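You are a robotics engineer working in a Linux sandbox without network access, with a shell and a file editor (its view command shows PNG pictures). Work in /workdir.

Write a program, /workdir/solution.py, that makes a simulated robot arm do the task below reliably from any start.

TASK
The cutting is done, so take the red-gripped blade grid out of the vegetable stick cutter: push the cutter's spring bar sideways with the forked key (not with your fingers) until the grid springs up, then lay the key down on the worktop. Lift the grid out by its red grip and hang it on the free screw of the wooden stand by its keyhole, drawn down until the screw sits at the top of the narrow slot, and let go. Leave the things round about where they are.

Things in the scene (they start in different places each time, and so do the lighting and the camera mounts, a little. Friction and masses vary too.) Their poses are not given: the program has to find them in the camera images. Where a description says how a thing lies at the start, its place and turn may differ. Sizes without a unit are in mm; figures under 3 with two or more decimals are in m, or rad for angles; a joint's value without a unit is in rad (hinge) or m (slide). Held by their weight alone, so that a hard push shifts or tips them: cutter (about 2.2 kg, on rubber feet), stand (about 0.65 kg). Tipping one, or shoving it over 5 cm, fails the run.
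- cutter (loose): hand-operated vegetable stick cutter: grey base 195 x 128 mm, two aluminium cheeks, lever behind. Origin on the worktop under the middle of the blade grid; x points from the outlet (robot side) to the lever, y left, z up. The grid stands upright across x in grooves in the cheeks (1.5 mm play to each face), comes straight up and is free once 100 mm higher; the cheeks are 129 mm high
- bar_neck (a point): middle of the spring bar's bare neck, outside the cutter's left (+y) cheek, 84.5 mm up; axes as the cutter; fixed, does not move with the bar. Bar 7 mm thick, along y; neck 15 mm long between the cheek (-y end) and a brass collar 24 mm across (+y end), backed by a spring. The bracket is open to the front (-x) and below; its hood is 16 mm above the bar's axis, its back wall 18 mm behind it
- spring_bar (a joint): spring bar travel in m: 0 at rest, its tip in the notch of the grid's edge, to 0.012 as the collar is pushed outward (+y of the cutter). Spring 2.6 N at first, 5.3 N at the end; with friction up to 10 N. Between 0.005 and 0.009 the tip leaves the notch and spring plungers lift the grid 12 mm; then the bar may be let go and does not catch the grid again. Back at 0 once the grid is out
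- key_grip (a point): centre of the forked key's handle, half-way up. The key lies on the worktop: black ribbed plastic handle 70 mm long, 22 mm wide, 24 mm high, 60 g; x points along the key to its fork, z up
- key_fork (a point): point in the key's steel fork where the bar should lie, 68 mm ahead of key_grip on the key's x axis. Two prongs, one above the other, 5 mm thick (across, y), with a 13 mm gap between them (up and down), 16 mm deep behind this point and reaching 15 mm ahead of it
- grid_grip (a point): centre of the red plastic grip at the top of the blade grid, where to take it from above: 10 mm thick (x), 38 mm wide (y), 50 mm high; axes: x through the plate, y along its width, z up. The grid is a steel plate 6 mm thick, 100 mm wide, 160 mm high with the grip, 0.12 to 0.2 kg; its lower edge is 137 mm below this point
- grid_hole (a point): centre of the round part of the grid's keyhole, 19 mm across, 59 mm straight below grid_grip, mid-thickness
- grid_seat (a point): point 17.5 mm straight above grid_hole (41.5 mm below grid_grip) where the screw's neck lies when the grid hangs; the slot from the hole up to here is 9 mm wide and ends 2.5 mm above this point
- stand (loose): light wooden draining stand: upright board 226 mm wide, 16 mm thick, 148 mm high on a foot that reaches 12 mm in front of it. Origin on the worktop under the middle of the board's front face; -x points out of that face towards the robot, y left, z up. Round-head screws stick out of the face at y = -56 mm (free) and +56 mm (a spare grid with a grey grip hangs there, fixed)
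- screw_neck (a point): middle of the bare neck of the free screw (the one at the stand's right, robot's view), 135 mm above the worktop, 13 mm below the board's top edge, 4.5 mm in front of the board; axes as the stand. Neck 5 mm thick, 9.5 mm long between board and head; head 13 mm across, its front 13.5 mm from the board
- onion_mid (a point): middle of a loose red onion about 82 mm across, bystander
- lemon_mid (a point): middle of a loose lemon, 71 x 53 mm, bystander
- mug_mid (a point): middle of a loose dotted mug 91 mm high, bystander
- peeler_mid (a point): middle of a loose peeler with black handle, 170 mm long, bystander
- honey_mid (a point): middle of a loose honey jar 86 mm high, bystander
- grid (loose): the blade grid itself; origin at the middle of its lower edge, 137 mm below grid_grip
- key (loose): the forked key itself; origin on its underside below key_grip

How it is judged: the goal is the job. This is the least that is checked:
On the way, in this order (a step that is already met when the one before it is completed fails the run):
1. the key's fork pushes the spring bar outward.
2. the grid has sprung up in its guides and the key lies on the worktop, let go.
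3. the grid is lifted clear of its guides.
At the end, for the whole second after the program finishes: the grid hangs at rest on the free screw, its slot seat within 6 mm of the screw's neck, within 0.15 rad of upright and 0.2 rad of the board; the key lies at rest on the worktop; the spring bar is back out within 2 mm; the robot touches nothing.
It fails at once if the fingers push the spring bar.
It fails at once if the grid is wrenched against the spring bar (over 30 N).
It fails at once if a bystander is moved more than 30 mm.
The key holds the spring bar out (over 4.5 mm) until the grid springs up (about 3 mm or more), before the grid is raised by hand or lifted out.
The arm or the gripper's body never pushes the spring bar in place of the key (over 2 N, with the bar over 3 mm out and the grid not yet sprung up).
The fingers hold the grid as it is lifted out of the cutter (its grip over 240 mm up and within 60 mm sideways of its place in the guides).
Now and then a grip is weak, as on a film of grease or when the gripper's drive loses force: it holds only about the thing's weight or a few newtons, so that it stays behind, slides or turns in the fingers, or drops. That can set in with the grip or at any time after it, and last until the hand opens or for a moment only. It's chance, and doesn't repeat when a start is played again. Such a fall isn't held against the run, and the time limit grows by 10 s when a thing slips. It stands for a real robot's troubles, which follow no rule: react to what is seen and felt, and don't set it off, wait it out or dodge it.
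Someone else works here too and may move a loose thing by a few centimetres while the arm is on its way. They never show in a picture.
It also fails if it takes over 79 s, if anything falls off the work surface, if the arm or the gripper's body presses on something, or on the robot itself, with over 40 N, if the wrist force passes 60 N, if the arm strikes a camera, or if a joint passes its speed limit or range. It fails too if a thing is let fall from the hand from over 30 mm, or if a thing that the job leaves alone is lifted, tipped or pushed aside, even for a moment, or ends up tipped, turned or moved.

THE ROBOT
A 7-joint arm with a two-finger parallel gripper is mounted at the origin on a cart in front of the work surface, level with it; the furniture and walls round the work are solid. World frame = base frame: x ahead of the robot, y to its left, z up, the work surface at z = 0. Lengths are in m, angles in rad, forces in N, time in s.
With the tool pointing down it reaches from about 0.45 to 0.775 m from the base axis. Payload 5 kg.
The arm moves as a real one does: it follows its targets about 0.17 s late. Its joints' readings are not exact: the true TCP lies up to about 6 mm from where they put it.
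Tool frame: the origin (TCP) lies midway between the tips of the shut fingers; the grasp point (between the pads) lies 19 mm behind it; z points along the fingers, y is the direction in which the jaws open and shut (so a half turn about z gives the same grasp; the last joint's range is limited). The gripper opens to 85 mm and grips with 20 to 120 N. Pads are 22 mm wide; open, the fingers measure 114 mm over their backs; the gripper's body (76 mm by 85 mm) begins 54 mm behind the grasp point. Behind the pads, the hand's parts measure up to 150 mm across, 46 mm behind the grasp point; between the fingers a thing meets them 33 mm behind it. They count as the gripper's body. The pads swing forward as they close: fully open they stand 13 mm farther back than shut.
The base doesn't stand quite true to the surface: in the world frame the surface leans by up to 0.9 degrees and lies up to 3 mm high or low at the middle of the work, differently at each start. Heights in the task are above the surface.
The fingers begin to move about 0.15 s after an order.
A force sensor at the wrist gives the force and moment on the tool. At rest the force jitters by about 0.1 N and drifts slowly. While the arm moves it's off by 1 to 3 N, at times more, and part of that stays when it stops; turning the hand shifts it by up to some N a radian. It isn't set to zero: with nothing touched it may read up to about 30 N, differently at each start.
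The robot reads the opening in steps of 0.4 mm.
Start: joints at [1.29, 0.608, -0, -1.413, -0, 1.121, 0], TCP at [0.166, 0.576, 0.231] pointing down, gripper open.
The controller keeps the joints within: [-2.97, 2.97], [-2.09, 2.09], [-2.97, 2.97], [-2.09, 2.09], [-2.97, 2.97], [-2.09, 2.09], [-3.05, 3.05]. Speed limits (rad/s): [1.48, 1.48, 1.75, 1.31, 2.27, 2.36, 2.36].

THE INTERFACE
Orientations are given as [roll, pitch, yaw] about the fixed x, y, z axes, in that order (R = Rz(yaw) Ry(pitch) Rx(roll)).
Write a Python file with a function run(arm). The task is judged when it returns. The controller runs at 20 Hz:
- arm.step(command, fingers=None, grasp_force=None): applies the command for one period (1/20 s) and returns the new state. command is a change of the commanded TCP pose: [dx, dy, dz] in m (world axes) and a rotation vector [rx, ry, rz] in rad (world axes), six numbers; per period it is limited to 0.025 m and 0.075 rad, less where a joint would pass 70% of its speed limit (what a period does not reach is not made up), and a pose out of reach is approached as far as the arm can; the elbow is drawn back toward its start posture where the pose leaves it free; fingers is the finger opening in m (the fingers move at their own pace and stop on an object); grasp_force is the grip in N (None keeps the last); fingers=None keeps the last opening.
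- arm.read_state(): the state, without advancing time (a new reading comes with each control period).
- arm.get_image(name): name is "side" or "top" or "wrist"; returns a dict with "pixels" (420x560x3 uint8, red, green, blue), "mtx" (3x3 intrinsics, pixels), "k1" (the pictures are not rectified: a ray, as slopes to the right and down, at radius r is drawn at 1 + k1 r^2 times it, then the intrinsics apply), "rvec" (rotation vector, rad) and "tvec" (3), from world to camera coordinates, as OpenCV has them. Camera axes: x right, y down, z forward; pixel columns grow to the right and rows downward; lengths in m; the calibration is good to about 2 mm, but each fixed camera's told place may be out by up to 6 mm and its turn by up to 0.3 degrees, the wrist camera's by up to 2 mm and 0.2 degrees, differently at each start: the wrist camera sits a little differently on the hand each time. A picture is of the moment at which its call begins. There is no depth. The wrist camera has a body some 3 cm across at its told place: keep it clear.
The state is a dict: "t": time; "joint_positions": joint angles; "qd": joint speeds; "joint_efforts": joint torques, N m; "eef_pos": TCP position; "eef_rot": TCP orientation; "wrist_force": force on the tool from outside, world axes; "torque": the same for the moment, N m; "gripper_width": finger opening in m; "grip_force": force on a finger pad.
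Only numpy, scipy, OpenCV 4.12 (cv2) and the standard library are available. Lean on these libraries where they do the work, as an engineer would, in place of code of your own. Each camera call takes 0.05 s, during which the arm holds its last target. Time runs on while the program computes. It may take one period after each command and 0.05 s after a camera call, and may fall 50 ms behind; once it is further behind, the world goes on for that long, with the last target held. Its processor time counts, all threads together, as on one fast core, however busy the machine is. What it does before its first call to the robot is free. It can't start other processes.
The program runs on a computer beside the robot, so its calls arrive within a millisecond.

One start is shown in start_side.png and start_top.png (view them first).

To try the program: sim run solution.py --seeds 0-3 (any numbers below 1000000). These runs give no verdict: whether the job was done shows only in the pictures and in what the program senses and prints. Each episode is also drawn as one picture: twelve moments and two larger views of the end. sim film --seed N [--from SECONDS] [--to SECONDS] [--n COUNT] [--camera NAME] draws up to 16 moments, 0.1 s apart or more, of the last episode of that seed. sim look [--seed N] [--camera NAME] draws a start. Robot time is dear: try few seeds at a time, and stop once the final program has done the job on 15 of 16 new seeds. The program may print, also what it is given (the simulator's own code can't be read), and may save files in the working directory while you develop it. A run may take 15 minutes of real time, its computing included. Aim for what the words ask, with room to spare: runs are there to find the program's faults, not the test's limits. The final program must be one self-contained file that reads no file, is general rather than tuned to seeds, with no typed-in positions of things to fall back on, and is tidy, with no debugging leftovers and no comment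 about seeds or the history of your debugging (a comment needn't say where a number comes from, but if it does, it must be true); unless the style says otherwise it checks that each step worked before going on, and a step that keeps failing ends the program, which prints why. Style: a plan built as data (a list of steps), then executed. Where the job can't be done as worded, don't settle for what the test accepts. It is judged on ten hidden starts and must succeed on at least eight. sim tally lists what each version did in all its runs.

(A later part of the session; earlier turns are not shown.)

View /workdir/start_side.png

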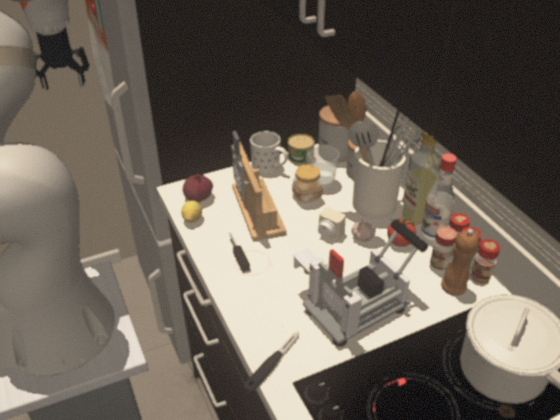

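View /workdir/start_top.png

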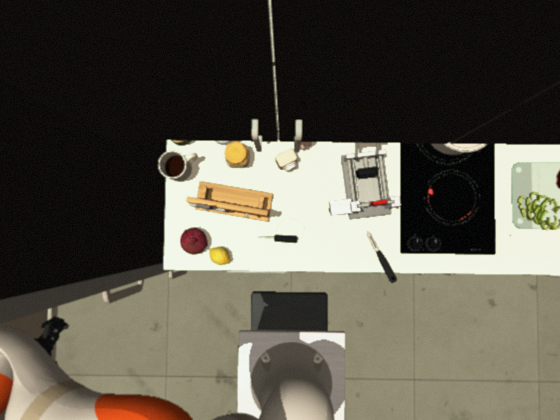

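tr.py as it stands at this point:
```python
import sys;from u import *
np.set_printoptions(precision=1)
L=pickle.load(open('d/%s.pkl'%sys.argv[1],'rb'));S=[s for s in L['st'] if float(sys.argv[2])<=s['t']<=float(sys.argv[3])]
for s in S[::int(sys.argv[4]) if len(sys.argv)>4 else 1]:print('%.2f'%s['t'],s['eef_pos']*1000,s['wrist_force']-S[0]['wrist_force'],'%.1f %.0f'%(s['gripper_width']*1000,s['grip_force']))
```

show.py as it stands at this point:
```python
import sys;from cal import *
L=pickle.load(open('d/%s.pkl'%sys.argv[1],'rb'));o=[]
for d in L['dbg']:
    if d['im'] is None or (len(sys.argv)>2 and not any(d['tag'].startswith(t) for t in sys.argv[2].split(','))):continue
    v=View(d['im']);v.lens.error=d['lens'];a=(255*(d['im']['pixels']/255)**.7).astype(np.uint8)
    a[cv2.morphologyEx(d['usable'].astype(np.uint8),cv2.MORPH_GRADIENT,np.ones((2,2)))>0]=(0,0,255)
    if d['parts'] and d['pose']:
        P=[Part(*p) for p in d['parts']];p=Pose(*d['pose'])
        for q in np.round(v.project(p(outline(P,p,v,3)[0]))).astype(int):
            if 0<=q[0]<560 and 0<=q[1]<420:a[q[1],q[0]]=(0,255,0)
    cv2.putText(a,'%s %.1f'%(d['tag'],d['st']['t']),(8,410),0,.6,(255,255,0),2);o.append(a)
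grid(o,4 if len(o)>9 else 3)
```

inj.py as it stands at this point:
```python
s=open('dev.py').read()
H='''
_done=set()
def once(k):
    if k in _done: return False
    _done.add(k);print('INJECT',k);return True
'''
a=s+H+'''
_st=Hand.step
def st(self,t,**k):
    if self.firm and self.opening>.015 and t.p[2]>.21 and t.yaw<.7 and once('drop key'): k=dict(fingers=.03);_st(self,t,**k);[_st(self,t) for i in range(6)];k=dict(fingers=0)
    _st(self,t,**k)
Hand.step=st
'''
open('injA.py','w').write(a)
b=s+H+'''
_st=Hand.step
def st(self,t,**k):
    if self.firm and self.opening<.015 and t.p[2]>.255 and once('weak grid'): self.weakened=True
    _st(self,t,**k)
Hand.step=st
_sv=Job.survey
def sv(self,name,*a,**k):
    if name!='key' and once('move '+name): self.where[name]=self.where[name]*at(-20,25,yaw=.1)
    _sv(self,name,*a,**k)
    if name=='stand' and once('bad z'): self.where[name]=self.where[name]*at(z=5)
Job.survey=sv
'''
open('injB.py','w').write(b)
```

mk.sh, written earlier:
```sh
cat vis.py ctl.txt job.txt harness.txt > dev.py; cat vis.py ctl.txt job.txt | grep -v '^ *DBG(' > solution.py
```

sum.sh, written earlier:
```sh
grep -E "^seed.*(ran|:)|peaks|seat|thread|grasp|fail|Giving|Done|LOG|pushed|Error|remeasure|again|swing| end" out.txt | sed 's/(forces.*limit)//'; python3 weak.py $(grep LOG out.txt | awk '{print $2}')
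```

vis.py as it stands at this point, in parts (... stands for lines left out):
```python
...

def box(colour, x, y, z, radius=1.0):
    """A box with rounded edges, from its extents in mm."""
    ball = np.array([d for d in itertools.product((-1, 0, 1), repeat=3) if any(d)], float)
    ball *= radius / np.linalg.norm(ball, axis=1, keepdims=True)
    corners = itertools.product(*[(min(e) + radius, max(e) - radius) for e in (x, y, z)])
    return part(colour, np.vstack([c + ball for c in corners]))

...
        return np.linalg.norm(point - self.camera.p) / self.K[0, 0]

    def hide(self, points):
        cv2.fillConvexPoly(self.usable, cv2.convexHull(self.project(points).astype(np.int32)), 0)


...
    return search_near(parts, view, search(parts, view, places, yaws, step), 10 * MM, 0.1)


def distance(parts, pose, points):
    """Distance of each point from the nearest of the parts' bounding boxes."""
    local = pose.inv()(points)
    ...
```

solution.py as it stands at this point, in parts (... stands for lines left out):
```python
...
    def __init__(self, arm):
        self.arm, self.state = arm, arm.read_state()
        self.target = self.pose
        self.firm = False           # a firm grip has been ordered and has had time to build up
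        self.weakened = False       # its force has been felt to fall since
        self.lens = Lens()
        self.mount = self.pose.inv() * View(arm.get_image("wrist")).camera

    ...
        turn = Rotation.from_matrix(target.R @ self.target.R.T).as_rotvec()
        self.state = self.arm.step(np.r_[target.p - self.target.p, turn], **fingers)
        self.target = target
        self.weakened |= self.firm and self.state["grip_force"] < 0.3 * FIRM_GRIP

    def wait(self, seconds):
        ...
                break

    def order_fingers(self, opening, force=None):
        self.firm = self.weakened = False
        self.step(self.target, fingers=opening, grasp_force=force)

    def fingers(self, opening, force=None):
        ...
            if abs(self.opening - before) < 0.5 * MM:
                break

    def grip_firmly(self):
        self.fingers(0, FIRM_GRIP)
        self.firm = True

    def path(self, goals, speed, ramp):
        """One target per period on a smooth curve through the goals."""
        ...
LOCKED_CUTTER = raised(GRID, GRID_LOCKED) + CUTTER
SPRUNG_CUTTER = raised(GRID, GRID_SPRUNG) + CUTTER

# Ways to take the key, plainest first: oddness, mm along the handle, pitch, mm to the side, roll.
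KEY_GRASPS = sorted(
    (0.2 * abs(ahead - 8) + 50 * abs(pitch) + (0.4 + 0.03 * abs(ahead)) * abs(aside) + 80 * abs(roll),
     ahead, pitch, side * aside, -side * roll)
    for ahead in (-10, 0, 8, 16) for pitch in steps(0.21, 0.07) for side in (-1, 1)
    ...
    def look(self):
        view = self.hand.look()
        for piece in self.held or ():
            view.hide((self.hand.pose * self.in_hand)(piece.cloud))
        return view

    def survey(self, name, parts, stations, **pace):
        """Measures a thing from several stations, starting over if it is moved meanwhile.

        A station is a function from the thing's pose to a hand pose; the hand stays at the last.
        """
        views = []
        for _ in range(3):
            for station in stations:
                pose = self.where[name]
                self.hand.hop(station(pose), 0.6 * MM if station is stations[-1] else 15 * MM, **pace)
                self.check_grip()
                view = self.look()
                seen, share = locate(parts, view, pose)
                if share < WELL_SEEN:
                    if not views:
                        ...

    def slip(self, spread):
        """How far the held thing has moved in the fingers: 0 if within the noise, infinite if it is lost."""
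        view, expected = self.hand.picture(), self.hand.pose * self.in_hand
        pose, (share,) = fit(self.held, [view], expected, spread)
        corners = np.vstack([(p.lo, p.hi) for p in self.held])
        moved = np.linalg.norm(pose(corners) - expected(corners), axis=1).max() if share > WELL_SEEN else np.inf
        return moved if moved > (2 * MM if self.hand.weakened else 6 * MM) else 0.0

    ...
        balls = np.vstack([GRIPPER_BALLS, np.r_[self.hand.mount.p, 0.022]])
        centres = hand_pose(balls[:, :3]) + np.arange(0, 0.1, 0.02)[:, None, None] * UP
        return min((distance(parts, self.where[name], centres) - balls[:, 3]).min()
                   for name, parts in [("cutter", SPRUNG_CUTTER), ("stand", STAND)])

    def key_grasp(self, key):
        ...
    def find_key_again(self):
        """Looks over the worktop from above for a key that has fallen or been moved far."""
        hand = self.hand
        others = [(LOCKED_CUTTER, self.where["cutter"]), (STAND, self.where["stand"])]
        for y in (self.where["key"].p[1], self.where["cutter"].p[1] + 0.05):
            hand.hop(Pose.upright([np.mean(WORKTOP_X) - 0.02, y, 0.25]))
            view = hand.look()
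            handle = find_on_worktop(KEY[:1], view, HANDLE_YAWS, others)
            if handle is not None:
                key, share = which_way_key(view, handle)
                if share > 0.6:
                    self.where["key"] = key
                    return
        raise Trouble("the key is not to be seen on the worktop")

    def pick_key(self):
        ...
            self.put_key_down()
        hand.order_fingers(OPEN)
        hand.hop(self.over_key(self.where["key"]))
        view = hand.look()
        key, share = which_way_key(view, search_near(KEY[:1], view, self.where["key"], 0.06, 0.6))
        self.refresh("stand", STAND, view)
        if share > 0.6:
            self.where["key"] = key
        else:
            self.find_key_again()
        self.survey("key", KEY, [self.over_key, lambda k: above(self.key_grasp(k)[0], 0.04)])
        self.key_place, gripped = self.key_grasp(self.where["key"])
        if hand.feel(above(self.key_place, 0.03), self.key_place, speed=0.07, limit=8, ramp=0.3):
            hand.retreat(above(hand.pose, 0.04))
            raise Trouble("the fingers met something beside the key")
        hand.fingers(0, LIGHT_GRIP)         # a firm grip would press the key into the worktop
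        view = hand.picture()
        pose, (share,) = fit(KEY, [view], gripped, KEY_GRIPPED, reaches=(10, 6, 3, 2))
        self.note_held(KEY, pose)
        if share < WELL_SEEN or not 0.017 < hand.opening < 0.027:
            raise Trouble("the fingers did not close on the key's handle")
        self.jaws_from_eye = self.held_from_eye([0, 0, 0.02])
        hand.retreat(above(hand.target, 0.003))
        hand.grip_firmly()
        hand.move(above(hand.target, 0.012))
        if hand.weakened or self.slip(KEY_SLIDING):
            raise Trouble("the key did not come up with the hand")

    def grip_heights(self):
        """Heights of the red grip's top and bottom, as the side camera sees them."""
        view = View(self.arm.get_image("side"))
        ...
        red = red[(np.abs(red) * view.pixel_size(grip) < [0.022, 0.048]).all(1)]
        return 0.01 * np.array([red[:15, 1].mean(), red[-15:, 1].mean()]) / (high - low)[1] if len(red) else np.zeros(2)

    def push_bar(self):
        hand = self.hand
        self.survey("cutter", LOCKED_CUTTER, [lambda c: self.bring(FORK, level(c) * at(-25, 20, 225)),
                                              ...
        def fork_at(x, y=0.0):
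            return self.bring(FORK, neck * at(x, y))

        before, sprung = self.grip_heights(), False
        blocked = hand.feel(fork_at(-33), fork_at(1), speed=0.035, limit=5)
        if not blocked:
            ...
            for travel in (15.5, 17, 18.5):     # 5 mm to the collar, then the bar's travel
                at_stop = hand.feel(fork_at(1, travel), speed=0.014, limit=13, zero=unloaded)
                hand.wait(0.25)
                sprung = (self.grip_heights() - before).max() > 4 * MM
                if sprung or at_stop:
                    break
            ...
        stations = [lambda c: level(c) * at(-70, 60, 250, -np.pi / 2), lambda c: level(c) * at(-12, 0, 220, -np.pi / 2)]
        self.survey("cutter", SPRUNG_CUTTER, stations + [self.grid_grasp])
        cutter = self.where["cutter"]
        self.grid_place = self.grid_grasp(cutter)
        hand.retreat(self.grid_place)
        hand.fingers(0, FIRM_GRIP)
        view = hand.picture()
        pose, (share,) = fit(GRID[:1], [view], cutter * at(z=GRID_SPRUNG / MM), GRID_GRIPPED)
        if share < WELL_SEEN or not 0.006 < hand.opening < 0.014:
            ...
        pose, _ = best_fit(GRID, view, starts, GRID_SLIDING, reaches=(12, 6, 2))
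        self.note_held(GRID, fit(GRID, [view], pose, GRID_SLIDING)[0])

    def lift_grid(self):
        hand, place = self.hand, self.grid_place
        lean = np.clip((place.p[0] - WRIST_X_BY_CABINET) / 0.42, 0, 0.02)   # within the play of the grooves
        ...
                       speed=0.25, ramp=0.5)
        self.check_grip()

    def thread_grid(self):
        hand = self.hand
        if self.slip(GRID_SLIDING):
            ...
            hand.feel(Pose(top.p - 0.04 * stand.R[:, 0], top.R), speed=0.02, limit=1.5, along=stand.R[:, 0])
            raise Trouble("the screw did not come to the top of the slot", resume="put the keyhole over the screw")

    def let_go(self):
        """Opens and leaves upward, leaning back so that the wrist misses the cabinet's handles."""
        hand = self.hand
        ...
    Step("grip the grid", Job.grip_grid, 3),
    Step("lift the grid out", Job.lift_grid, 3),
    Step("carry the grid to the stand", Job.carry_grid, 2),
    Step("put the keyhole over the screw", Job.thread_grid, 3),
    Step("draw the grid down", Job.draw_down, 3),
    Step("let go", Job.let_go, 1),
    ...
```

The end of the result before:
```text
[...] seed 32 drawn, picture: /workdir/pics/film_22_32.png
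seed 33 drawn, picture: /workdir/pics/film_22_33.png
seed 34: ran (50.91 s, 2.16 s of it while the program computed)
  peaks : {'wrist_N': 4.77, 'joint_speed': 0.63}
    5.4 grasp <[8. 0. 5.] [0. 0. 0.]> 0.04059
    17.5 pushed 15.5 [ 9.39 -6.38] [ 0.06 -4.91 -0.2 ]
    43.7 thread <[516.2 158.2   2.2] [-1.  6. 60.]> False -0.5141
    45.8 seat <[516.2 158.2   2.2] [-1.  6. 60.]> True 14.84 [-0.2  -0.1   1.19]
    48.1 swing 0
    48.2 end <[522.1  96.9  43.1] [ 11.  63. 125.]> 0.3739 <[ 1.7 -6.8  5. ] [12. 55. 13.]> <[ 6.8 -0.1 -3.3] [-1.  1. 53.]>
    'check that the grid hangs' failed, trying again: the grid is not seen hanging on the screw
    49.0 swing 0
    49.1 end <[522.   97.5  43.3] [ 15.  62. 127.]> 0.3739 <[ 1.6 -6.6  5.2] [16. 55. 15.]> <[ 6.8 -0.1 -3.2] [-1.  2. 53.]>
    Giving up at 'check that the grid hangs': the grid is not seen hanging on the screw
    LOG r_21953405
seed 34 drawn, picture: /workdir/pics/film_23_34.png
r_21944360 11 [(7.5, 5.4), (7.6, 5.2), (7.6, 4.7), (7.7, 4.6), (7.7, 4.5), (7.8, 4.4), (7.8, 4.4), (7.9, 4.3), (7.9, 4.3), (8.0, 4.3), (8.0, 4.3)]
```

```bash
cd /workdir; awk '/^seed 31/,/LOG/' out.txt | sed -n 12,30p; awk '/^seed 34/,/LOG/' out.txt | grep -E "INJECT|cutter1|stand"; python3 tr.py r_21944360 7.1 9.3 2; echo; python3 tr.py r_21953405 42.3 46.2 2; python3 show.py r_21941486 way,again,keyheld; cp pics/a.png pics/b.png; python3 show.py r_21939245 way; cp pics/a.png pics/c.png; python3 show.py r_21953405 side,thread,seat,end
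```

View /workdir/pics/a.png

View /workdir/pics/b.png

View /workdir/pics/c.png

```text
    7.7 keyheld <[423.6 -13.9   0.7] [-85.   3. 871.]> 0.7105 <[-7.7 -1.8 -6.5] [ -2. -70.  28.]> 0.02212 19.21
    9.2 slip <[423.2 -14.3  14.2] [-85.   6. 866.]> 0.6513 <[-0.5  0.1 -1.3] [ 0.  4. -4.]> [0.51] 0.0195 99.7
    INJECT drop key
    'push the spring bar with the key' failed, trying again: the grip on the key gave way
    13.2 way <[439.1 -70.3   0. ] [  0.   0. 204.]> 0.8286
    14.4 key1 <[438.4 -70.6   1. ] [  1.   0. 182.]> 0.8571
    15.9 key1 <[444.4 -70.9   5.7] [  1.   0. 169.]> 0.2734
    17.3 key1 <[438.8 -69.9   2.3] [  2.   0. 191.]> 0.8429
    18.8 key1 <[445.8 -69.7   7.8] [  1.   0. 199.]> 0.288
    20.2 key1 <[438.6 -69.7   2.6] [  2.  -0. 189.]> 0.8551
    21.7 key1 <[445.6 -69.7   7.8] [  3.   0. 199.]> 0.2969
    'pick up the key' failed, trying again: the pictures of the key do not agree
    23.2 way <[438.9 -69.4   3.3] [  1.   0. 187.]> 0.8406
    23.2 key1 <[439.1 -69.2   4.2] [  1.  -0. 188.]> 0.8143
    24.7 key1 <[446.3 -69.4   8.8] [  1.   0. 198.]> 0.2969
    26.2 key1 <[439.  -69.1   4.3] [  1.  -0. 187.]> 0.8261
    27.6 key1 <[446.2 -69.4   8.7] [  1.   0. 198.]> 0.3071
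    29.1 key1 <[438.7 -69.    4. ] [  1.  -0. 186.]> 0.8406
    30.5 key1 <[445.5 -69.    7.9] [  1.   0. 223.]> 0.3016
    0.5 top stand <[511.5 153.5   0. ] [ 0.  0. 80.]>
    INJECT move cutter
    11.2 cutter1 <[ 554.6 -183.    -5. ] [ 2. 17. 56.]> 0.7993
    12.6 cutter1 <[ 554.7 -183.9   -4.1] [-2. 13. 55.]> 0.8667
    13.9 cutter1 <[ 555.3 -185.1   -3.9] [-3. 13. 62.]> 0.7386
    28.9 cutter1 <[ 556.6 -180.    -6.1] [18. 23. 60.]> 0.7547
    30.2 cutter1 <[ 557.7 -180.    -2.9] [21. 12. 64.]> 0.7592
    31.3 cutter1 <[ 559.7 -182.9   -3.8] [14.  5. 62.]> 0.8746
    INJECT move stand
    38.6 stand1 <[513.6 159.3  -2.6] [ 1.  9. 62.]> 0.8833
    40.1 stand1 <[513.4 159.1  -2.6] [ 1. 12. 65.]> 0.8894
    40.1 stand <[515.5 159.4  -2.5] [ 2.  7. 62.]> [0.88 0.89] [ 2.91 -5.73 -4.22 -1.65]
    41.6 stand1 <[515.8 158.9  -2.4] [ 3.  5. 61.]> 0.9102
    41.6 stand <[516.2 158.2  -2.8] [-1.  6. 60.]> [0.88 0.89 0.9 ] [ 5.38 -7.11 -2.45 -1.39]
    INJECT bad z
7.11 [430.7  -1.    7.1] [0. 0. 0.] 22.1 0
7.21 [430.8  -0.9   7.2] [-0.4 -0.   4. ] 21.4 24
7.31 [430.8  -0.9   7.2] [-0.5 -0.1  4.2] 21.4 24
7.41 [430.8  -0.9   7.1] [ 0.1 -0.3  1.3] 21.4 24
7.56 [430.7  -0.9   7.2] [ 0.1 -0.1 -0.9] 21.8 5
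7.66 [430.7  -0.9   8. ] [-0.1 -0.3 -0.9] 21.8 5
7.76 [430.7  -0.9   9.2] [ 0.2  0.1 -0.4] 21.8 4
7.86 [430.8  -0.9   9.8] [ 0.1  0.2 -0.5] 21.8 4
7.96 [430.7  -1.   10. ] [ 0.2  0.  -0.7] 21.8 4
8.06 [430.9  -0.9  10.3] [-2.1  0.1 14.8] 19.1 98
8.16 [430.9  -0.9  10.3] [-2.1 -0.  13.5] 19.1 98
8.26 [430.9  -0.9  10.3] [-1.7  0.  11.2] 19.1 98
8.36 [430.7  -0.9  11.3] [-0.6 -0.1 -0.1] 19.1 98
8.46 [430.8  -0.9  11.4] [-0.3  0.3 -0.8] 19.1 98
8.56 [430.8  -0.9  10.9] [-0.1 -0.  -1. ] 19.1 98
8.66 [430.8  -0.9  10.7] [ 0.2 -0.  -0.8] 19.1 98
8.81 [430.8  -0.9  10.6] [ 0.1  0.  -0.8] 19.1 98
8.91 [430.8  -0.9  10.5] [ 0.1 -0.  -0.7] 19.1 98
9.01 [430.8  -0.8  10.3] [-3.   1.3 16.2] 19.1 100
9.11 [430.8  -0.8  10.3] [-2.5  1.3 11.3] 19.1 100
9.21 [430.9  -0.8  10.3] [-1.9  1.3  7.8] 19.1 99

42.32 [498.9 102.4 176.8] [0. 0. 0.] 9.0 98
42.42 [499.1 102.4 176.8] [-0.3  0.2 -0. ] 9.0 98
42.52 [499.5 102.5 176.8] [-0.5  0.3 -0. ] 9.0 98
42.62 [500.5 102.5 176.8] [-0.7  0.2 -0.2] 9.0 98
42.72 [501.7 102.6 176.8] [ 0.1  0.6 -0.2] 9.0 98
42.82 [503.  102.7 176.8] [-0.   0.2  0.3] 9.0 98
42.92 [504.3 102.7 176.8] [-0.9  0.1 -1. ] 9.0 97
43.02 [505.6 102.8 176.7] [-1.  -0.2 -1. ] 9.0 97
43.12 [507.  102.9 176.7] [-0.8  0.  -0.6] 9.0 97
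43.22 [508.3 103.  176.7] [-0.8 -0.1 -1.1] 9.0 97
43.32 [509.7 103.1 176.7] [-0.5  0.  -0.9] 9.0 97
43.42 [511.1 103.1 176.7] [-0.5 -0.2 -1.3] 9.0 97
43.52 [512.4 103.2 176.7] [-0.8 -0.4 -1.1] 9.0 97
43.62 [513.3 103.3 176.7] [-0.3 -0.1 -1. ] 9.0 97
43.77 [513.8 103.3 176.7] [-0.5  0.  -1.3] 9.0 97
43.87 [513.9 103.3 176.7] [-0.7  0.1 -1.2] 9.0 97
43.97 [513.9 103.3 176.6] [-0.7  0.2 -0.9] 9.0 97
44.07 [514.  103.3 176.3] [-0.2 -0.  -0.3] 9.0 97
44.17 [514.  103.3 175.3] [0.1 0.2 0.2] 9.0 97
44.27 [514.  103.4 174.1] [ 0.7 -0.  -0.1] 9.0 97
44.37 [514.  103.3 172.8] [ 0.5 -0.  -0.1] 9.0 97
44.47 [514.  103.3 171.5] [ 0.2 -0.1 -0. ] 9.0 97
44.57 [514.  103.3 170.2] [0.2 0.2 0.4] 9.0 97
44.67 [513.9 103.3 168.9] [0.3 0.1 0.3] 9.0 97
44.77 [513.9 103.3 167.5] [0.2 0.3 0.2] 9.0 97
44.87 [513.9 103.3 166.2] [-0.1 -0.2  0.3] 9.0 97
44.97 [513.9 103.3 164.9] [-0.5  0.1 -0. ] 9.0 97
45.07 [513.9 103.3 163.7] [-0.3 -0.4 -0.1] 9.0 97
45.17 [513.8 103.3 163.1] [-0.3 -0.6  0.4] 9.0 97
45.27 [513.8 103.3 162.8] [-0.6 -0.6  0.5] 9.0 97
45.37 [513.8 103.3 162.6] [-0.6 -0.3  0.5] 9.0 97
45.47 [513.8 103.3 162.1] [-1.  -0.4  0.9] 9.0 97
45.57 [513.7 103.3 161.8] [-0.7 -0.3  0.3] 9.0 97
45.67 [513.7 103.3 161.9] [-1.  -0.  -0.1] 9.0 97
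45.82 [513.7 103.3 162. ] [-0.7 -0.1 -0.1] 9.0 97
45.92 [513.7 103.3 162. ] [-0.7 -0.   0.1] 9.0 97
46.02 [513.8 103.3 162.1] [-0.   0.2  2. ] 22.1 0
46.12 [513.8 103.3 162.1] [-0.   0.2  2. ] 37.1 0
```

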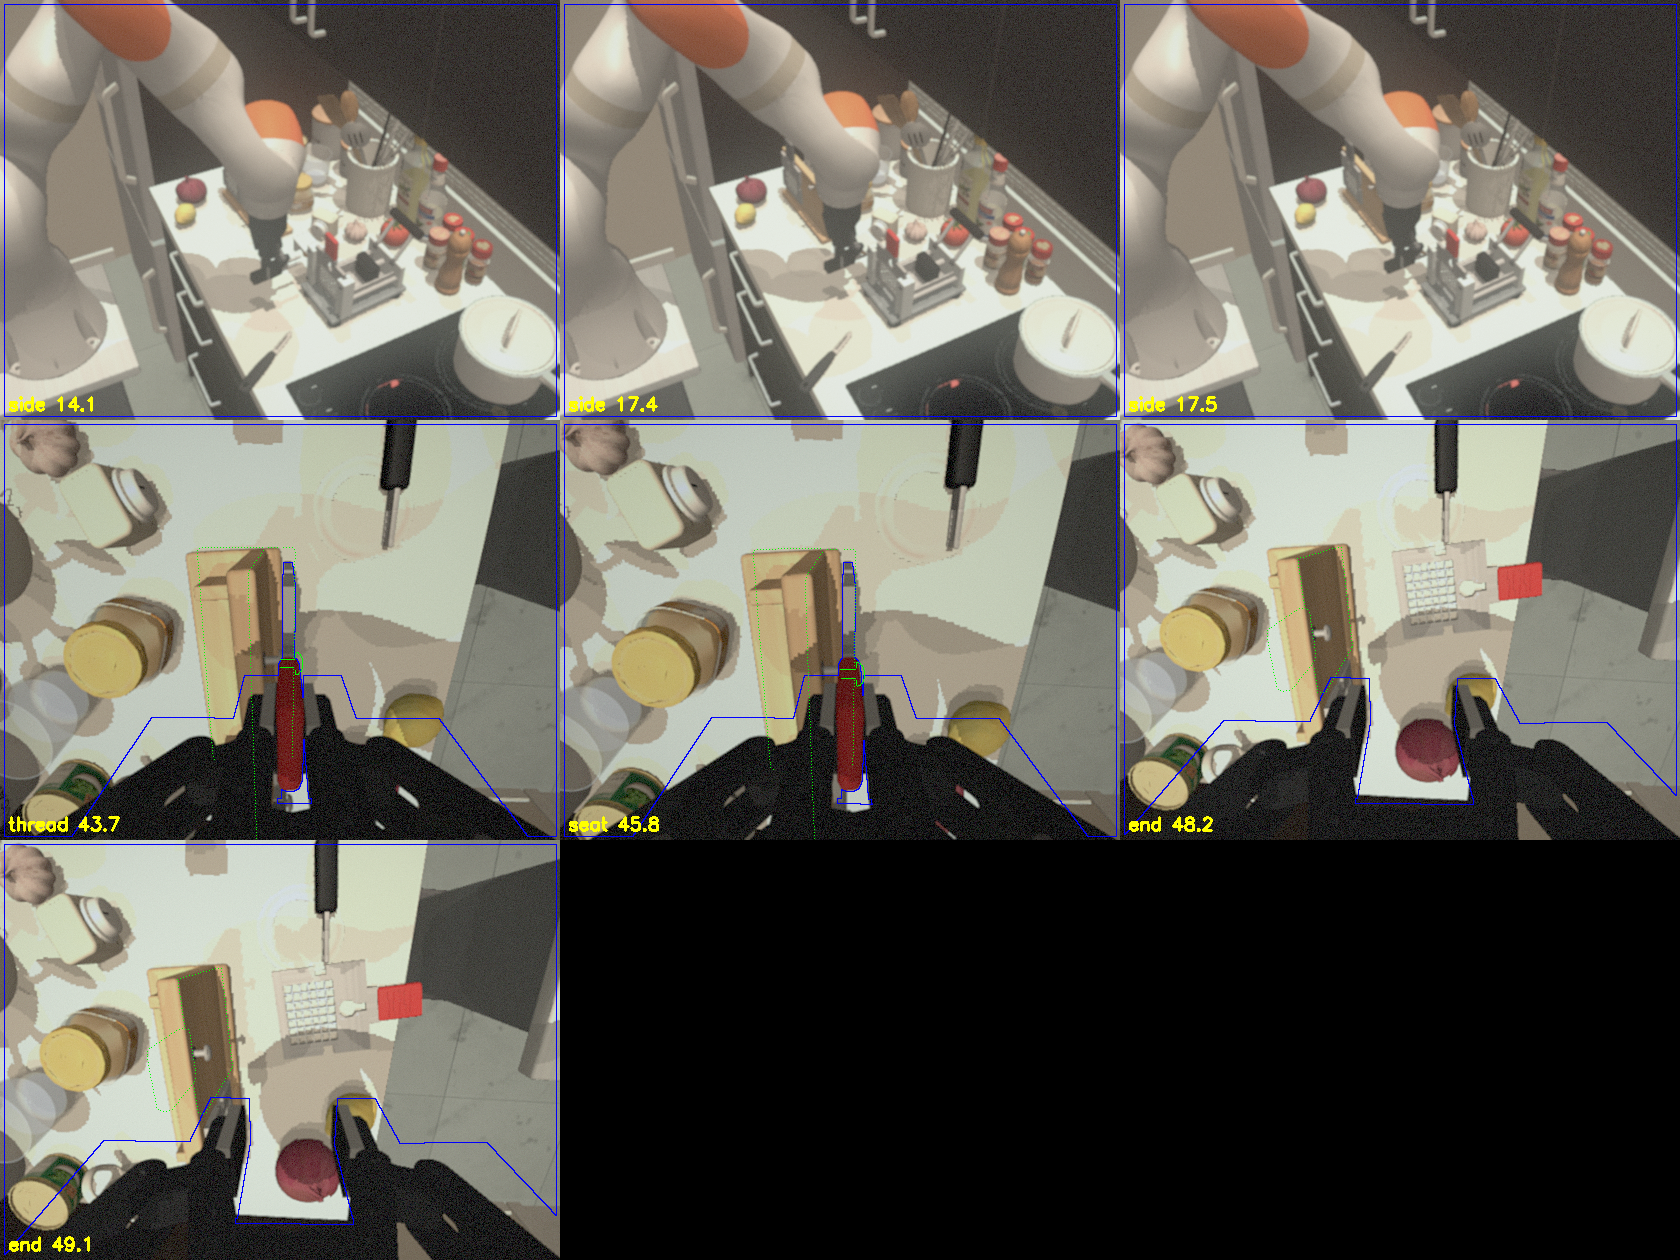

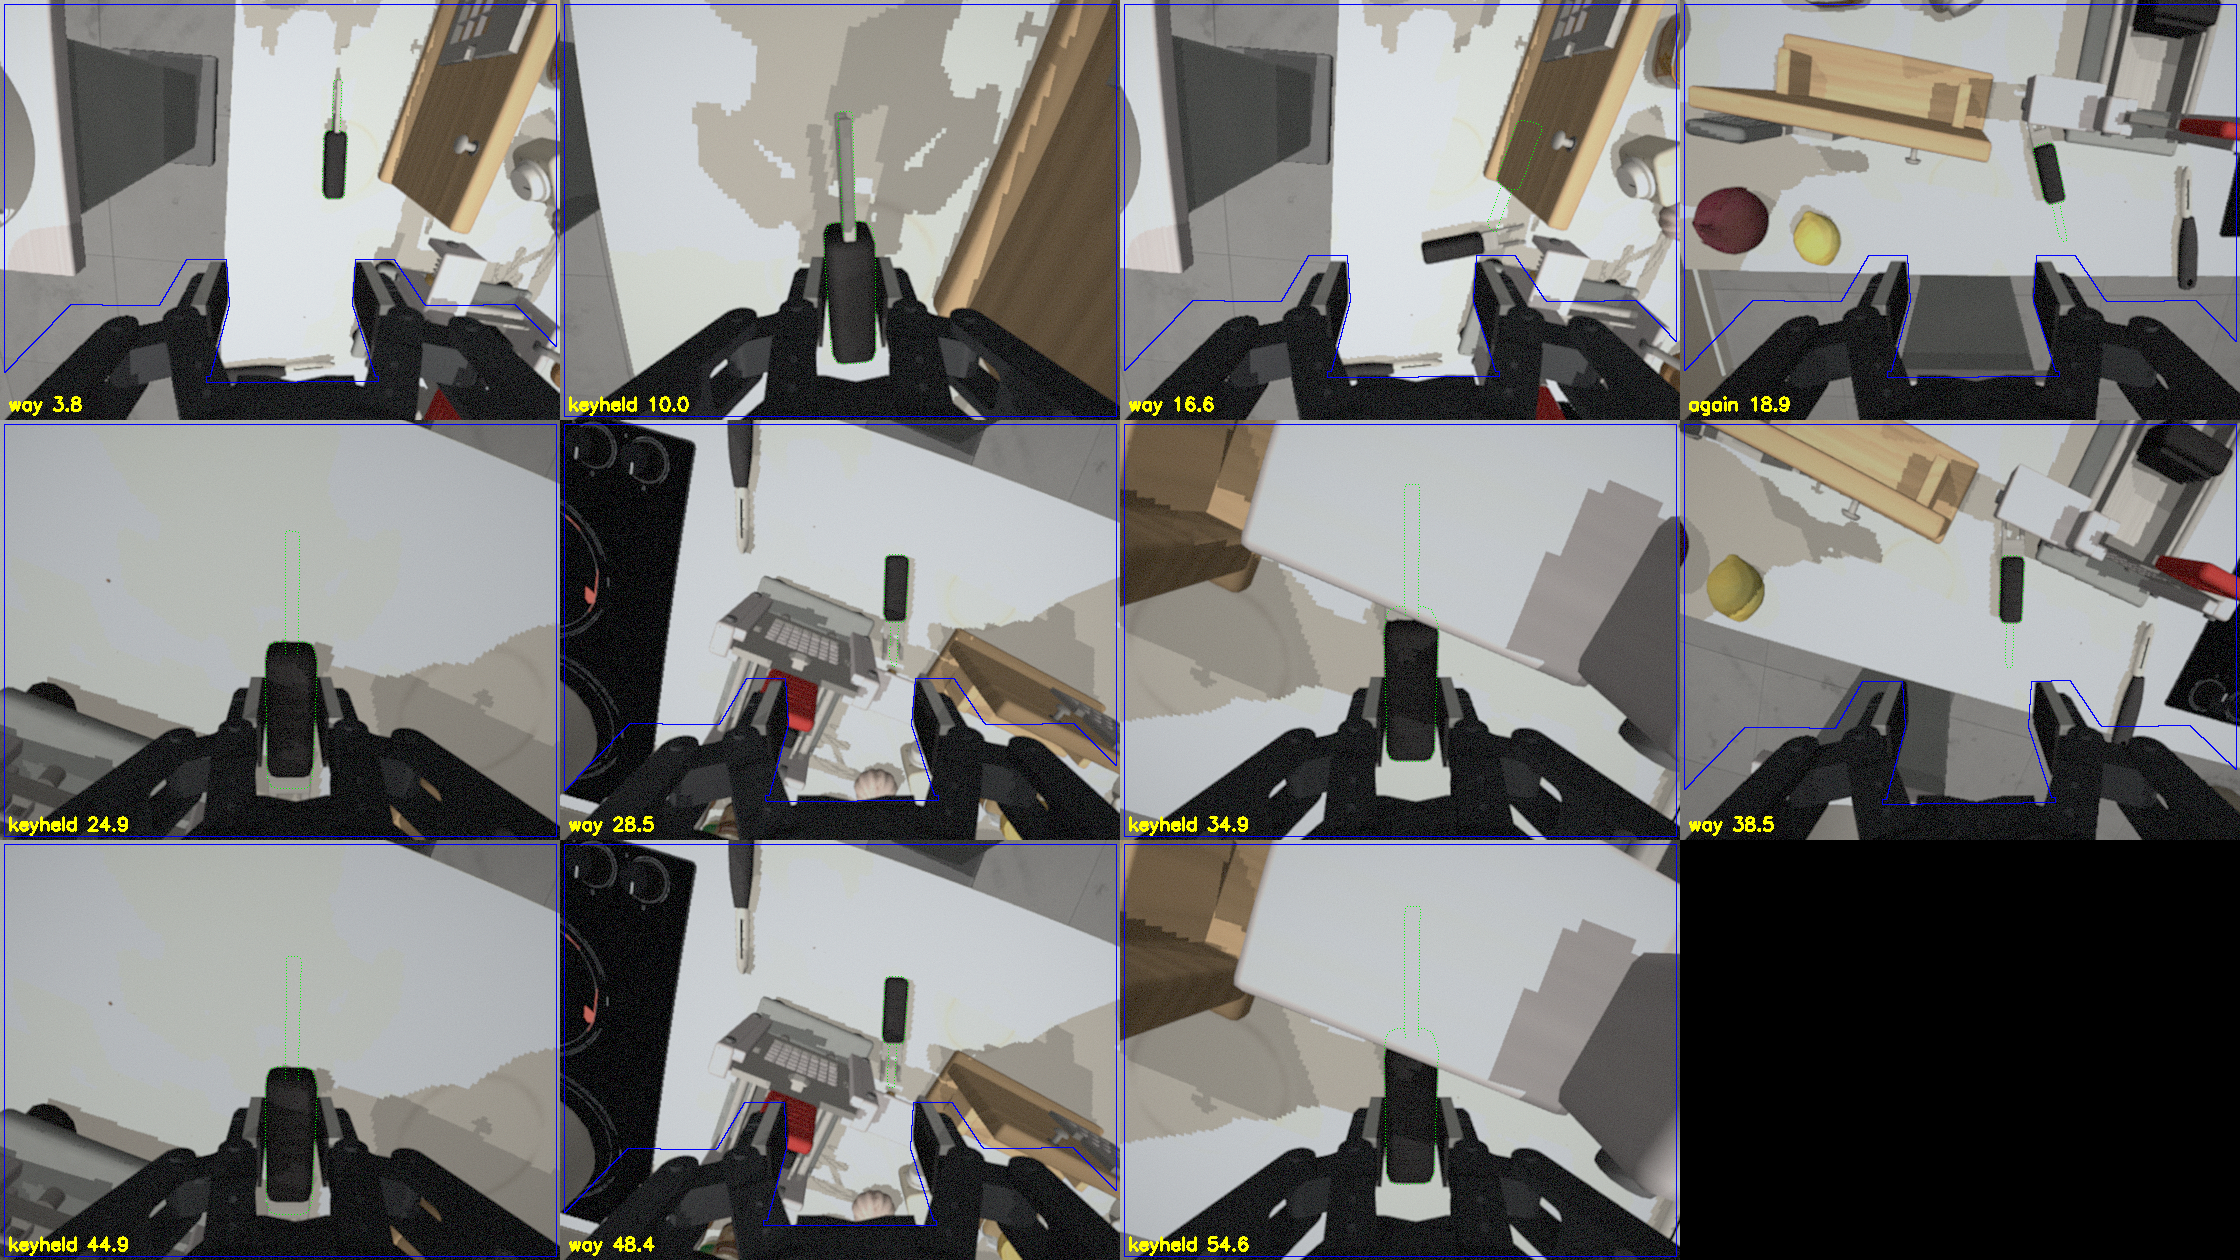

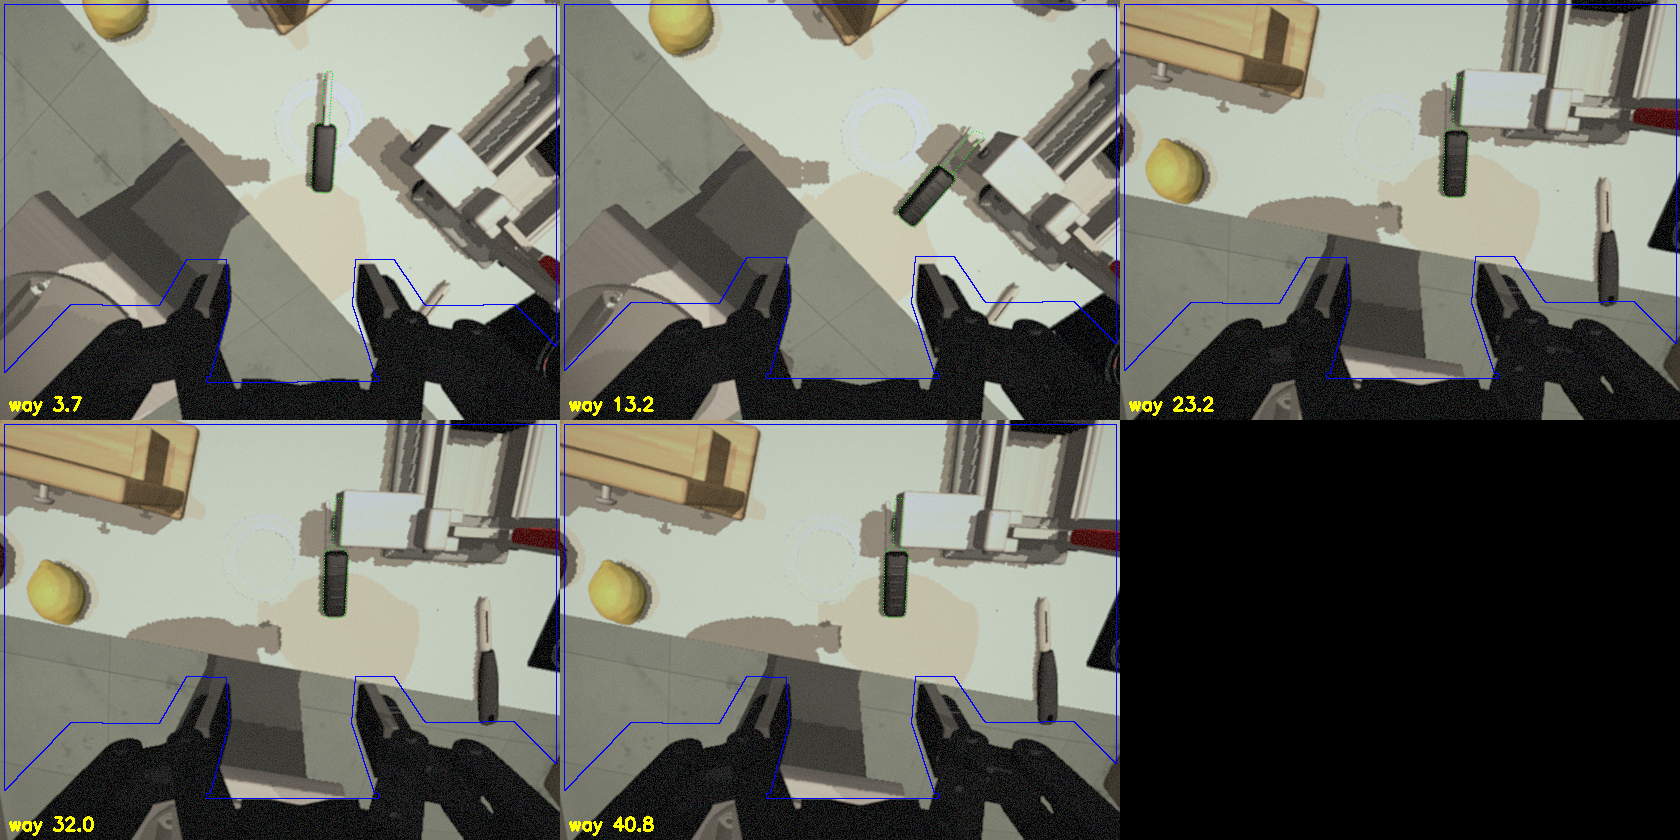

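```bash
cd /workdir; python3 - <<'E'
def rep(s,a,b):
    assert a in s,a
    return s.replace(a,b)
s=open('ctl.txt').read()
s=rep(s,"        self.firm = False           # a firm grip has been ordered and has had time to build up\n        self.weakened = False       # its force has been felt to fall since\n","        self.least_grip = None      # while gripping: the pad force below which the grip counts as weak\n        self.weakened = False       # the pad force has been below that during this grip\n")
s=rep(s,'self.firm and self.state["grip_force"] < 0.3 * FIRM_GRIP','self.least_grip is not None and self.state["grip_force"] < self.least_grip')
s=rep(s,"        self.firm = self.weakened = False\n","        if opening > 0:\n            self.least_grip, self.weakened = None, False\n")
s=rep(s,'''    def grip_firmly(self):
        self.fingers(0, FIRM_GRIP)
        self.firm = True
''','''    def grip(self, force):
        self.fingers(0, force)
        self.least_grip = 0.5 * force
''')
open('ctl.txt','w').write(s)
s=open('job.txt').read()
s=rep(s,"hand.grip_firmly()","hand.grip(FIRM_GRIP)");s=rep(s,"hand.fingers(0, FIRM_GRIP)","hand.grip(FIRM_GRIP)");s=rep(s,"hand.fingers(0, LIGHT_GRIP)   ","hand.grip(LIGHT_GRIP)")
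s=rep(s,"        hand.move(above(hand.target, 0.012))\n","        hand.retreat(above(hand.target, 0.012))\n        hand.settle()\n")
s=rep(s,'''            view.hide((self.hand.pose * self.in_hand)(piece.cloud))
        return view
''','''            view.hide((self.hand.pose * self.in_hand)(piece.cloud))
        return view

    def worktop_only(self, view):
        """Masks out the cutter and the stand, which may hide a key that lies near them."""
        for name, parts in OBSTACLES:
            for piece in parts:
                view.hide(self.where[name](piece.cloud))
        return view
''')
s=rep(s,'for name, parts in [("cutter", SPRUNG_CUTTER), ("stand", STAND)])','for name, parts in OBSTACLES)')
s=rep(s,"\n\n# Ways to take",'\nOBSTACLES = [("cutter", SPRUNG_CUTTER), ("stand", STAND)]\n\n# Ways to take')
s=rep(s,"                view = self.look()\n","                view = self.worktop_only(self.look()) if parts is KEY else self.look()\n")
s=rep(s,'''        view, expected = self.hand.picture(), self.hand.pose * self.in_hand
''','''        view, expected = self.hand.picture(), self.hand.pose * self.in_hand
        if self.held is KEY and expected.p[2] < 0.03:
            self.worktop_only(view)
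''')
s=rep(s,'''        others = [(LOCKED_CUTTER, self.where["cutter"]), (STAND, self.where["stand"])]
''','')
s=rep(s,'''            view = hand.look()
            handle = find_on_worktop(KEY[:1], view, HANDLE_YAWS, others)''','''            view = self.worktop_only(hand.look())
            handle = find_on_worktop(KEY[:1], view, HANDLE_YAWS)''')
s=rep(s,'''        view = hand.look()
        key, share = which''','''        view = hand.look()
        self.refresh("stand", STAND, view)
        self.worktop_only(view)
        key, share = which''')
s=rep(s,'''        self.refresh("stand", STAND, view)
        if share''','''        if share''')
s=rep(s,'''        view = hand.picture()
        pose, (share,) = fit(KEY''','''        view = self.worktop_only(hand.picture())
        pose, (share,) = fit(KEY''')
a=s.index("    def grip_heights");b=s.index("    def push_bar")
s=s[:a]+'''    def side_patch(self):
        """Redness in the side picture round the red grip, resampled to one row per mm of height."""
        view = View(self.arm.get_image("side"))
        DBG('side', view)
        grip, right = self.where["cutter"](LOCKED_CUTTER[0].cloud.mean(0)), view.camera.R[:, 0]
        points = grip + steps(0.07, MM)[:, None, None] * UP + steps(0.026, MM)[:, None] * right
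        return sample(np.clip(tint(view.rgb, "red"), 0.15, 0.7), view.project(points))

'''+s[b:]
s=rep(s,"before, sprung = self.grip_heights(), False","before, sprung = self.side_patch(), False")
s=rep(s,"sprung = (self.grip_heights() - before).max() > 4 * MM","sprung = rows_risen(before, self.side_patch()) >= 4")
s=rep(s,"(self.grip_heights() - before)*1000","rows_risen(before, self.side_patch())")
s=rep(s,'''        self.grid_place = self.grid_grasp(cutter)
''','''        view = hand.look()
        sprung, locked = (best_fit(parts, view, [cutter], ON_WORKTOP)[1] for parts in (SPRUNG_CUTTER, LOCKED_CUTTER))
        DBG('sprung?', None, None, None, sprung, locked)
        if locked > sprung:
            hand.hop(above(hand.target, 0.08))
            raise Trouble("the grid is still locked", resume="pick up the key")
        self.grid_place = self.grid_grasp(cutter)
''')
a=s.index("    def thread_grid");b=s.index("    def let_go")
s=s[:a]+'''    def stand_gave_way(self):
        """Whether the screw has been pushed back: the stand slides at a force too small to feel."""
        before = self.where["stand"]
        view = self.look()
        now, share = locate(STAND, view, before)
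        push = (before * SCREW_NECK).inv()(now(SCREW_NECK.p))[0]
        DBG('gaveway', view, STAND, now, share, push * 1000)
        if share < WELL_SEEN or push < 2 * MM:
            return False
        self.where["stand"] = Pose([*now.p[:2], before.p[2]], at(yaw=now.yaw - before.yaw).R @ before.R)
        return True

    def try_keyhole(self, y, z):
        """One try to pass the keyhole over the screw's head, aimed y, z mm off; backs out if it fails."""
        hand, stand = self.hand, self.where["stand"]
        hand.move(self.before_screw(stand, -15, y, z), speed=0.05, ramp=0.15)
        for goal in (-4, 0):        # just past the head, then the middle of the neck
            touched = hand.feel(self.before_screw(stand, goal, y, z), speed=0.016, limit=1.5, along=-stand.R[:, 0])
            hand.wait(0.1)
            depth = self.offset(HOLE, stand * SCREW_NECK)[0] / MM
            DBG('thread', None, None, None, touched, depth)
            if self.stand_gave_way() or (touched and depth < -3.5):
                hand.retreat(self.before_screw(stand, -16, y, z))
                hand.settle()
                return False
        if touched:                 # on the board
            hand.retreat(self.before_screw(stand, depth - 1, y, z))
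        return True

    def thread_grid(self):
        self.follow_grid()
        self.survey("stand", STAND, [lambda s: self.before_screw(level(s), -100, -10, 55),
                                     lambda s: self.before_screw(level(s), -42, 55, 50),
                                     lambda s: self.before_screw(s, -26, 0, 0)], speed=0.18)
        for y, z in [(0, 0), (0, 3.5), (0, -3.5), (3, 0), (-3, 0)]:
            self.follow_grid()
            if self.try_keyhole(y, z):
                return
        self.hand.retreat(self.before_screw(self.where["stand"], -40, 0, 0))
        raise Trouble("the keyhole does not go over the screw's head")

    def draw_down(self):
        hand, into_board = self.hand, self.where["stand"].R[:, 0]
        top, hanging = hand.target, hand.wait(0.15)
        touched = (hand.feel(top * at(z=-13), speed=0.014, limit=3, along=UP, zero=hanging)
                   or hand.feel(top * at(z=-24), speed=0.006, limit=2.2, along=UP, zero=hanging))
        travel = (top.p - hand.pose.p)[2] / MM
        DBG('seat', None, None, None, touched, travel, hand.force - hanging)
        if hand.opening < 0.004 or (hand.weakened and not touched):
            return                  # a weak grip leaves the grid on the screw without a telling force
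        if not touched or travel < SLOT - 5 or self.stand_gave_way():
            hand.retreat(top, speed=0.02)
            hand.feel(Pose(top.p - 0.04 * into_board, top.R), speed=0.02, limit=1.5, along=into_board)
            raise Trouble("the screw did not come to the top of the slot", resume="put the keyhole over the screw")

'''+s[b:]
s=rep(s,"    def lift_grid(self):",'''    def follow_grid(self):
        self.check_grip()
        if self.slip(GRID_SLIDING):
            self.remeasure_grid()

    def lift_grid(self):''')
s=rep(s,"Job.thread_grid, 3)","Job.thread_grid, 2)")
open('job.txt','w').write(s)
s=open('vis.py').read()
s=rep(s,"def distance(",'''def rows_risen(before, after, most=15):
    """By how many rows the pattern in a patch has shifted."""
    likeness = cv2.matchTemplate(after, before[most:-most, 3:-3], cv2.TM_CCOEFF_NORMED)
    return cv2.minMaxLoc(likeness)[3][1] - most


def distance(''')
s=rep(s,'''        cv2.fillConvexPoly(self.usable, cv2.convexHull(self.project(points).astype(np.int32)), 0)''','''        """Masks out a convex body, as far as it lies ahead of the camera."""
        ends = points[np.unique((points @ BALL.T).argmax(0))]
        shares = np.linspace(0, 1, 12)[:, None, None, None]
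        filled = (shares * ends[:, None] + (1 - shares) * ends).reshape(-1, 3)
        q = self.camera.inv()(filled)
        filled = filled[np.abs(q[:, :2]).max(1) < 1.2 * q[:, 2]]
        if len(filled):
            cv2.fillConvexPoly(self.usable, cv2.convexHull(self.project(filled).astype(np.int32)), 0)''')
s=rep(s,'''    ball = np.array([d for d in itertools.product((-1, 0, 1), repeat=3) if any(d)], float)
    ball *= radius / np.linalg.norm(ball, axis=1, keepdims=True)
''','');s=rep(s,"c + ball","c + radius * BALL")
s=rep(s,"\n\n\ndef part(","\nBALL = np.array([d / np.linalg.norm(d) for d in itertools.product((-1, 0, 1), repeat=3) if any(d)])\n\n\ndef part(")
open('vis.py','w').write(s)
E
sh mk.sh; sed -i 's/self.firm/self.least_grip/' inj.py; sed -i 's/|swing| end/| end|gaveway|sprung|INJECT/' sum.sh; python3 inj.py; sim run injB.py --seeds 34-35 > out.txt; sh sum.sh
```

```text
seed 34: stopped at 79.00 s: out of time (79.0 s, 3.55 s of it while the program computed)
  peaks : {'wrist_N': 31.86, 'joint_speed': 0.63}
    5.5 grasp <[ 8. -0.  5.] [0. 0. 0.]> 0.04074
    INJECT move cutter
    17.6 pushed 15.5 8 [-0.05 -4.81 -0.24]
    31.5 sprung? 0.8511 0.7414
    INJECT weak grid
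    35.5 remeasure <[ 559.8 -187.1  127.1] [ 3. -3. 65.]> 0.813 <[  1.6   0.6 -39.3] [ -12.   -1. 1573.]>
    'lift the grid out' failed, trying again: the grip on the grid gave way
    41.0 sprung? 0.5927 0.6164
    'grip the grid' failed, trying again: the grid is still locked
    46.9 grasp <[8. 0. 5.] [0. 0. 0.]> 0.0464
    59.2 pushed 15.5 -15 [ 0.56 -4.81 -0.3 ]
    60.0 pushed 17 -15 [-0.01 -5.3   0.02]
    60.7 pushed 18.5 -15 [ 1.15 -6.91 -0.5 ]
    'push the spring bar with the key' failed, trying again: the grid did not spring up
    71.5 grasp <[8. 0. 5.] [0. 0. 0.]> 0.04236
    LOG r_21974728
seed 35: stopped at 73.45 s: the force at the wrist passed 60 N (73.45 s, 3.6 s of it while the program computed)
  peaks : {'wrist_N': 62.24, 'joint_speed': 0.59}; upsets: ['key was moved 22 mm at 2.8 s']
    6.4 grasp <[16.  13.8  6.7] [-160.    0.   -0.]> 0.009315
    INJECT move cutter
    17.9 pushed 15.5 5 [ 0.85 -4.52 -0.33]
    30.6 sprung? 0.8333 0.7429
    INJECT weak grid
    34.7 remeasure <[ 509.5 -222.6  126.9] [ -3.   9. 197.]> 0.8525 <[  1.6  -1.7 -39.5] [ -17.    4. 1573.]>
    'lift the grid out' failed, trying again: the grip on the grid gave way
    40.1 sprung? 0.5506 0.5737
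    'grip the grid' failed, trying again: the grid is still locked
    45.5 grasp <[16.   7.   7.3] [ -0. 210.  -0.]> 0.01429
    57.2 pushed 15.5 -15 [ 0.66 -4.89 -0.76]
    57.9 pushed 17 -15 [ 0.71 -4.93 -0.66]
    58.7 pushed 18.5 -15 [ 1.85 -6.14 -1.18]
    'push the spring bar with the key' failed, trying again: the grid did not spring up
    69.8 grasp <[16.   0.   7.3] [ -0. 210.   0.]> 0.008216
    'pick up the key' failed, trying again: the key did not come up with the hand
    LOG r_21974070
seed 34 drawn, picture: /workdir/pics/film_25_34.png
seed 35 drawn, picture: /workdir/pics/film_25_35.png
r_21974070 27 [(47.0, 12.6), (71.5, 3.6), (71.6, 2.1), (71.7, 2.0), (71.8, 2.0), (71.9, 1.9), (72.0, 1.9), (72.1, 1.9), (72.2, 1.9), (72.3, 2.1), (72.4, 2.1), (72.5, 2.1), (72.6, 2.1), (72.7, 2.1)]
```

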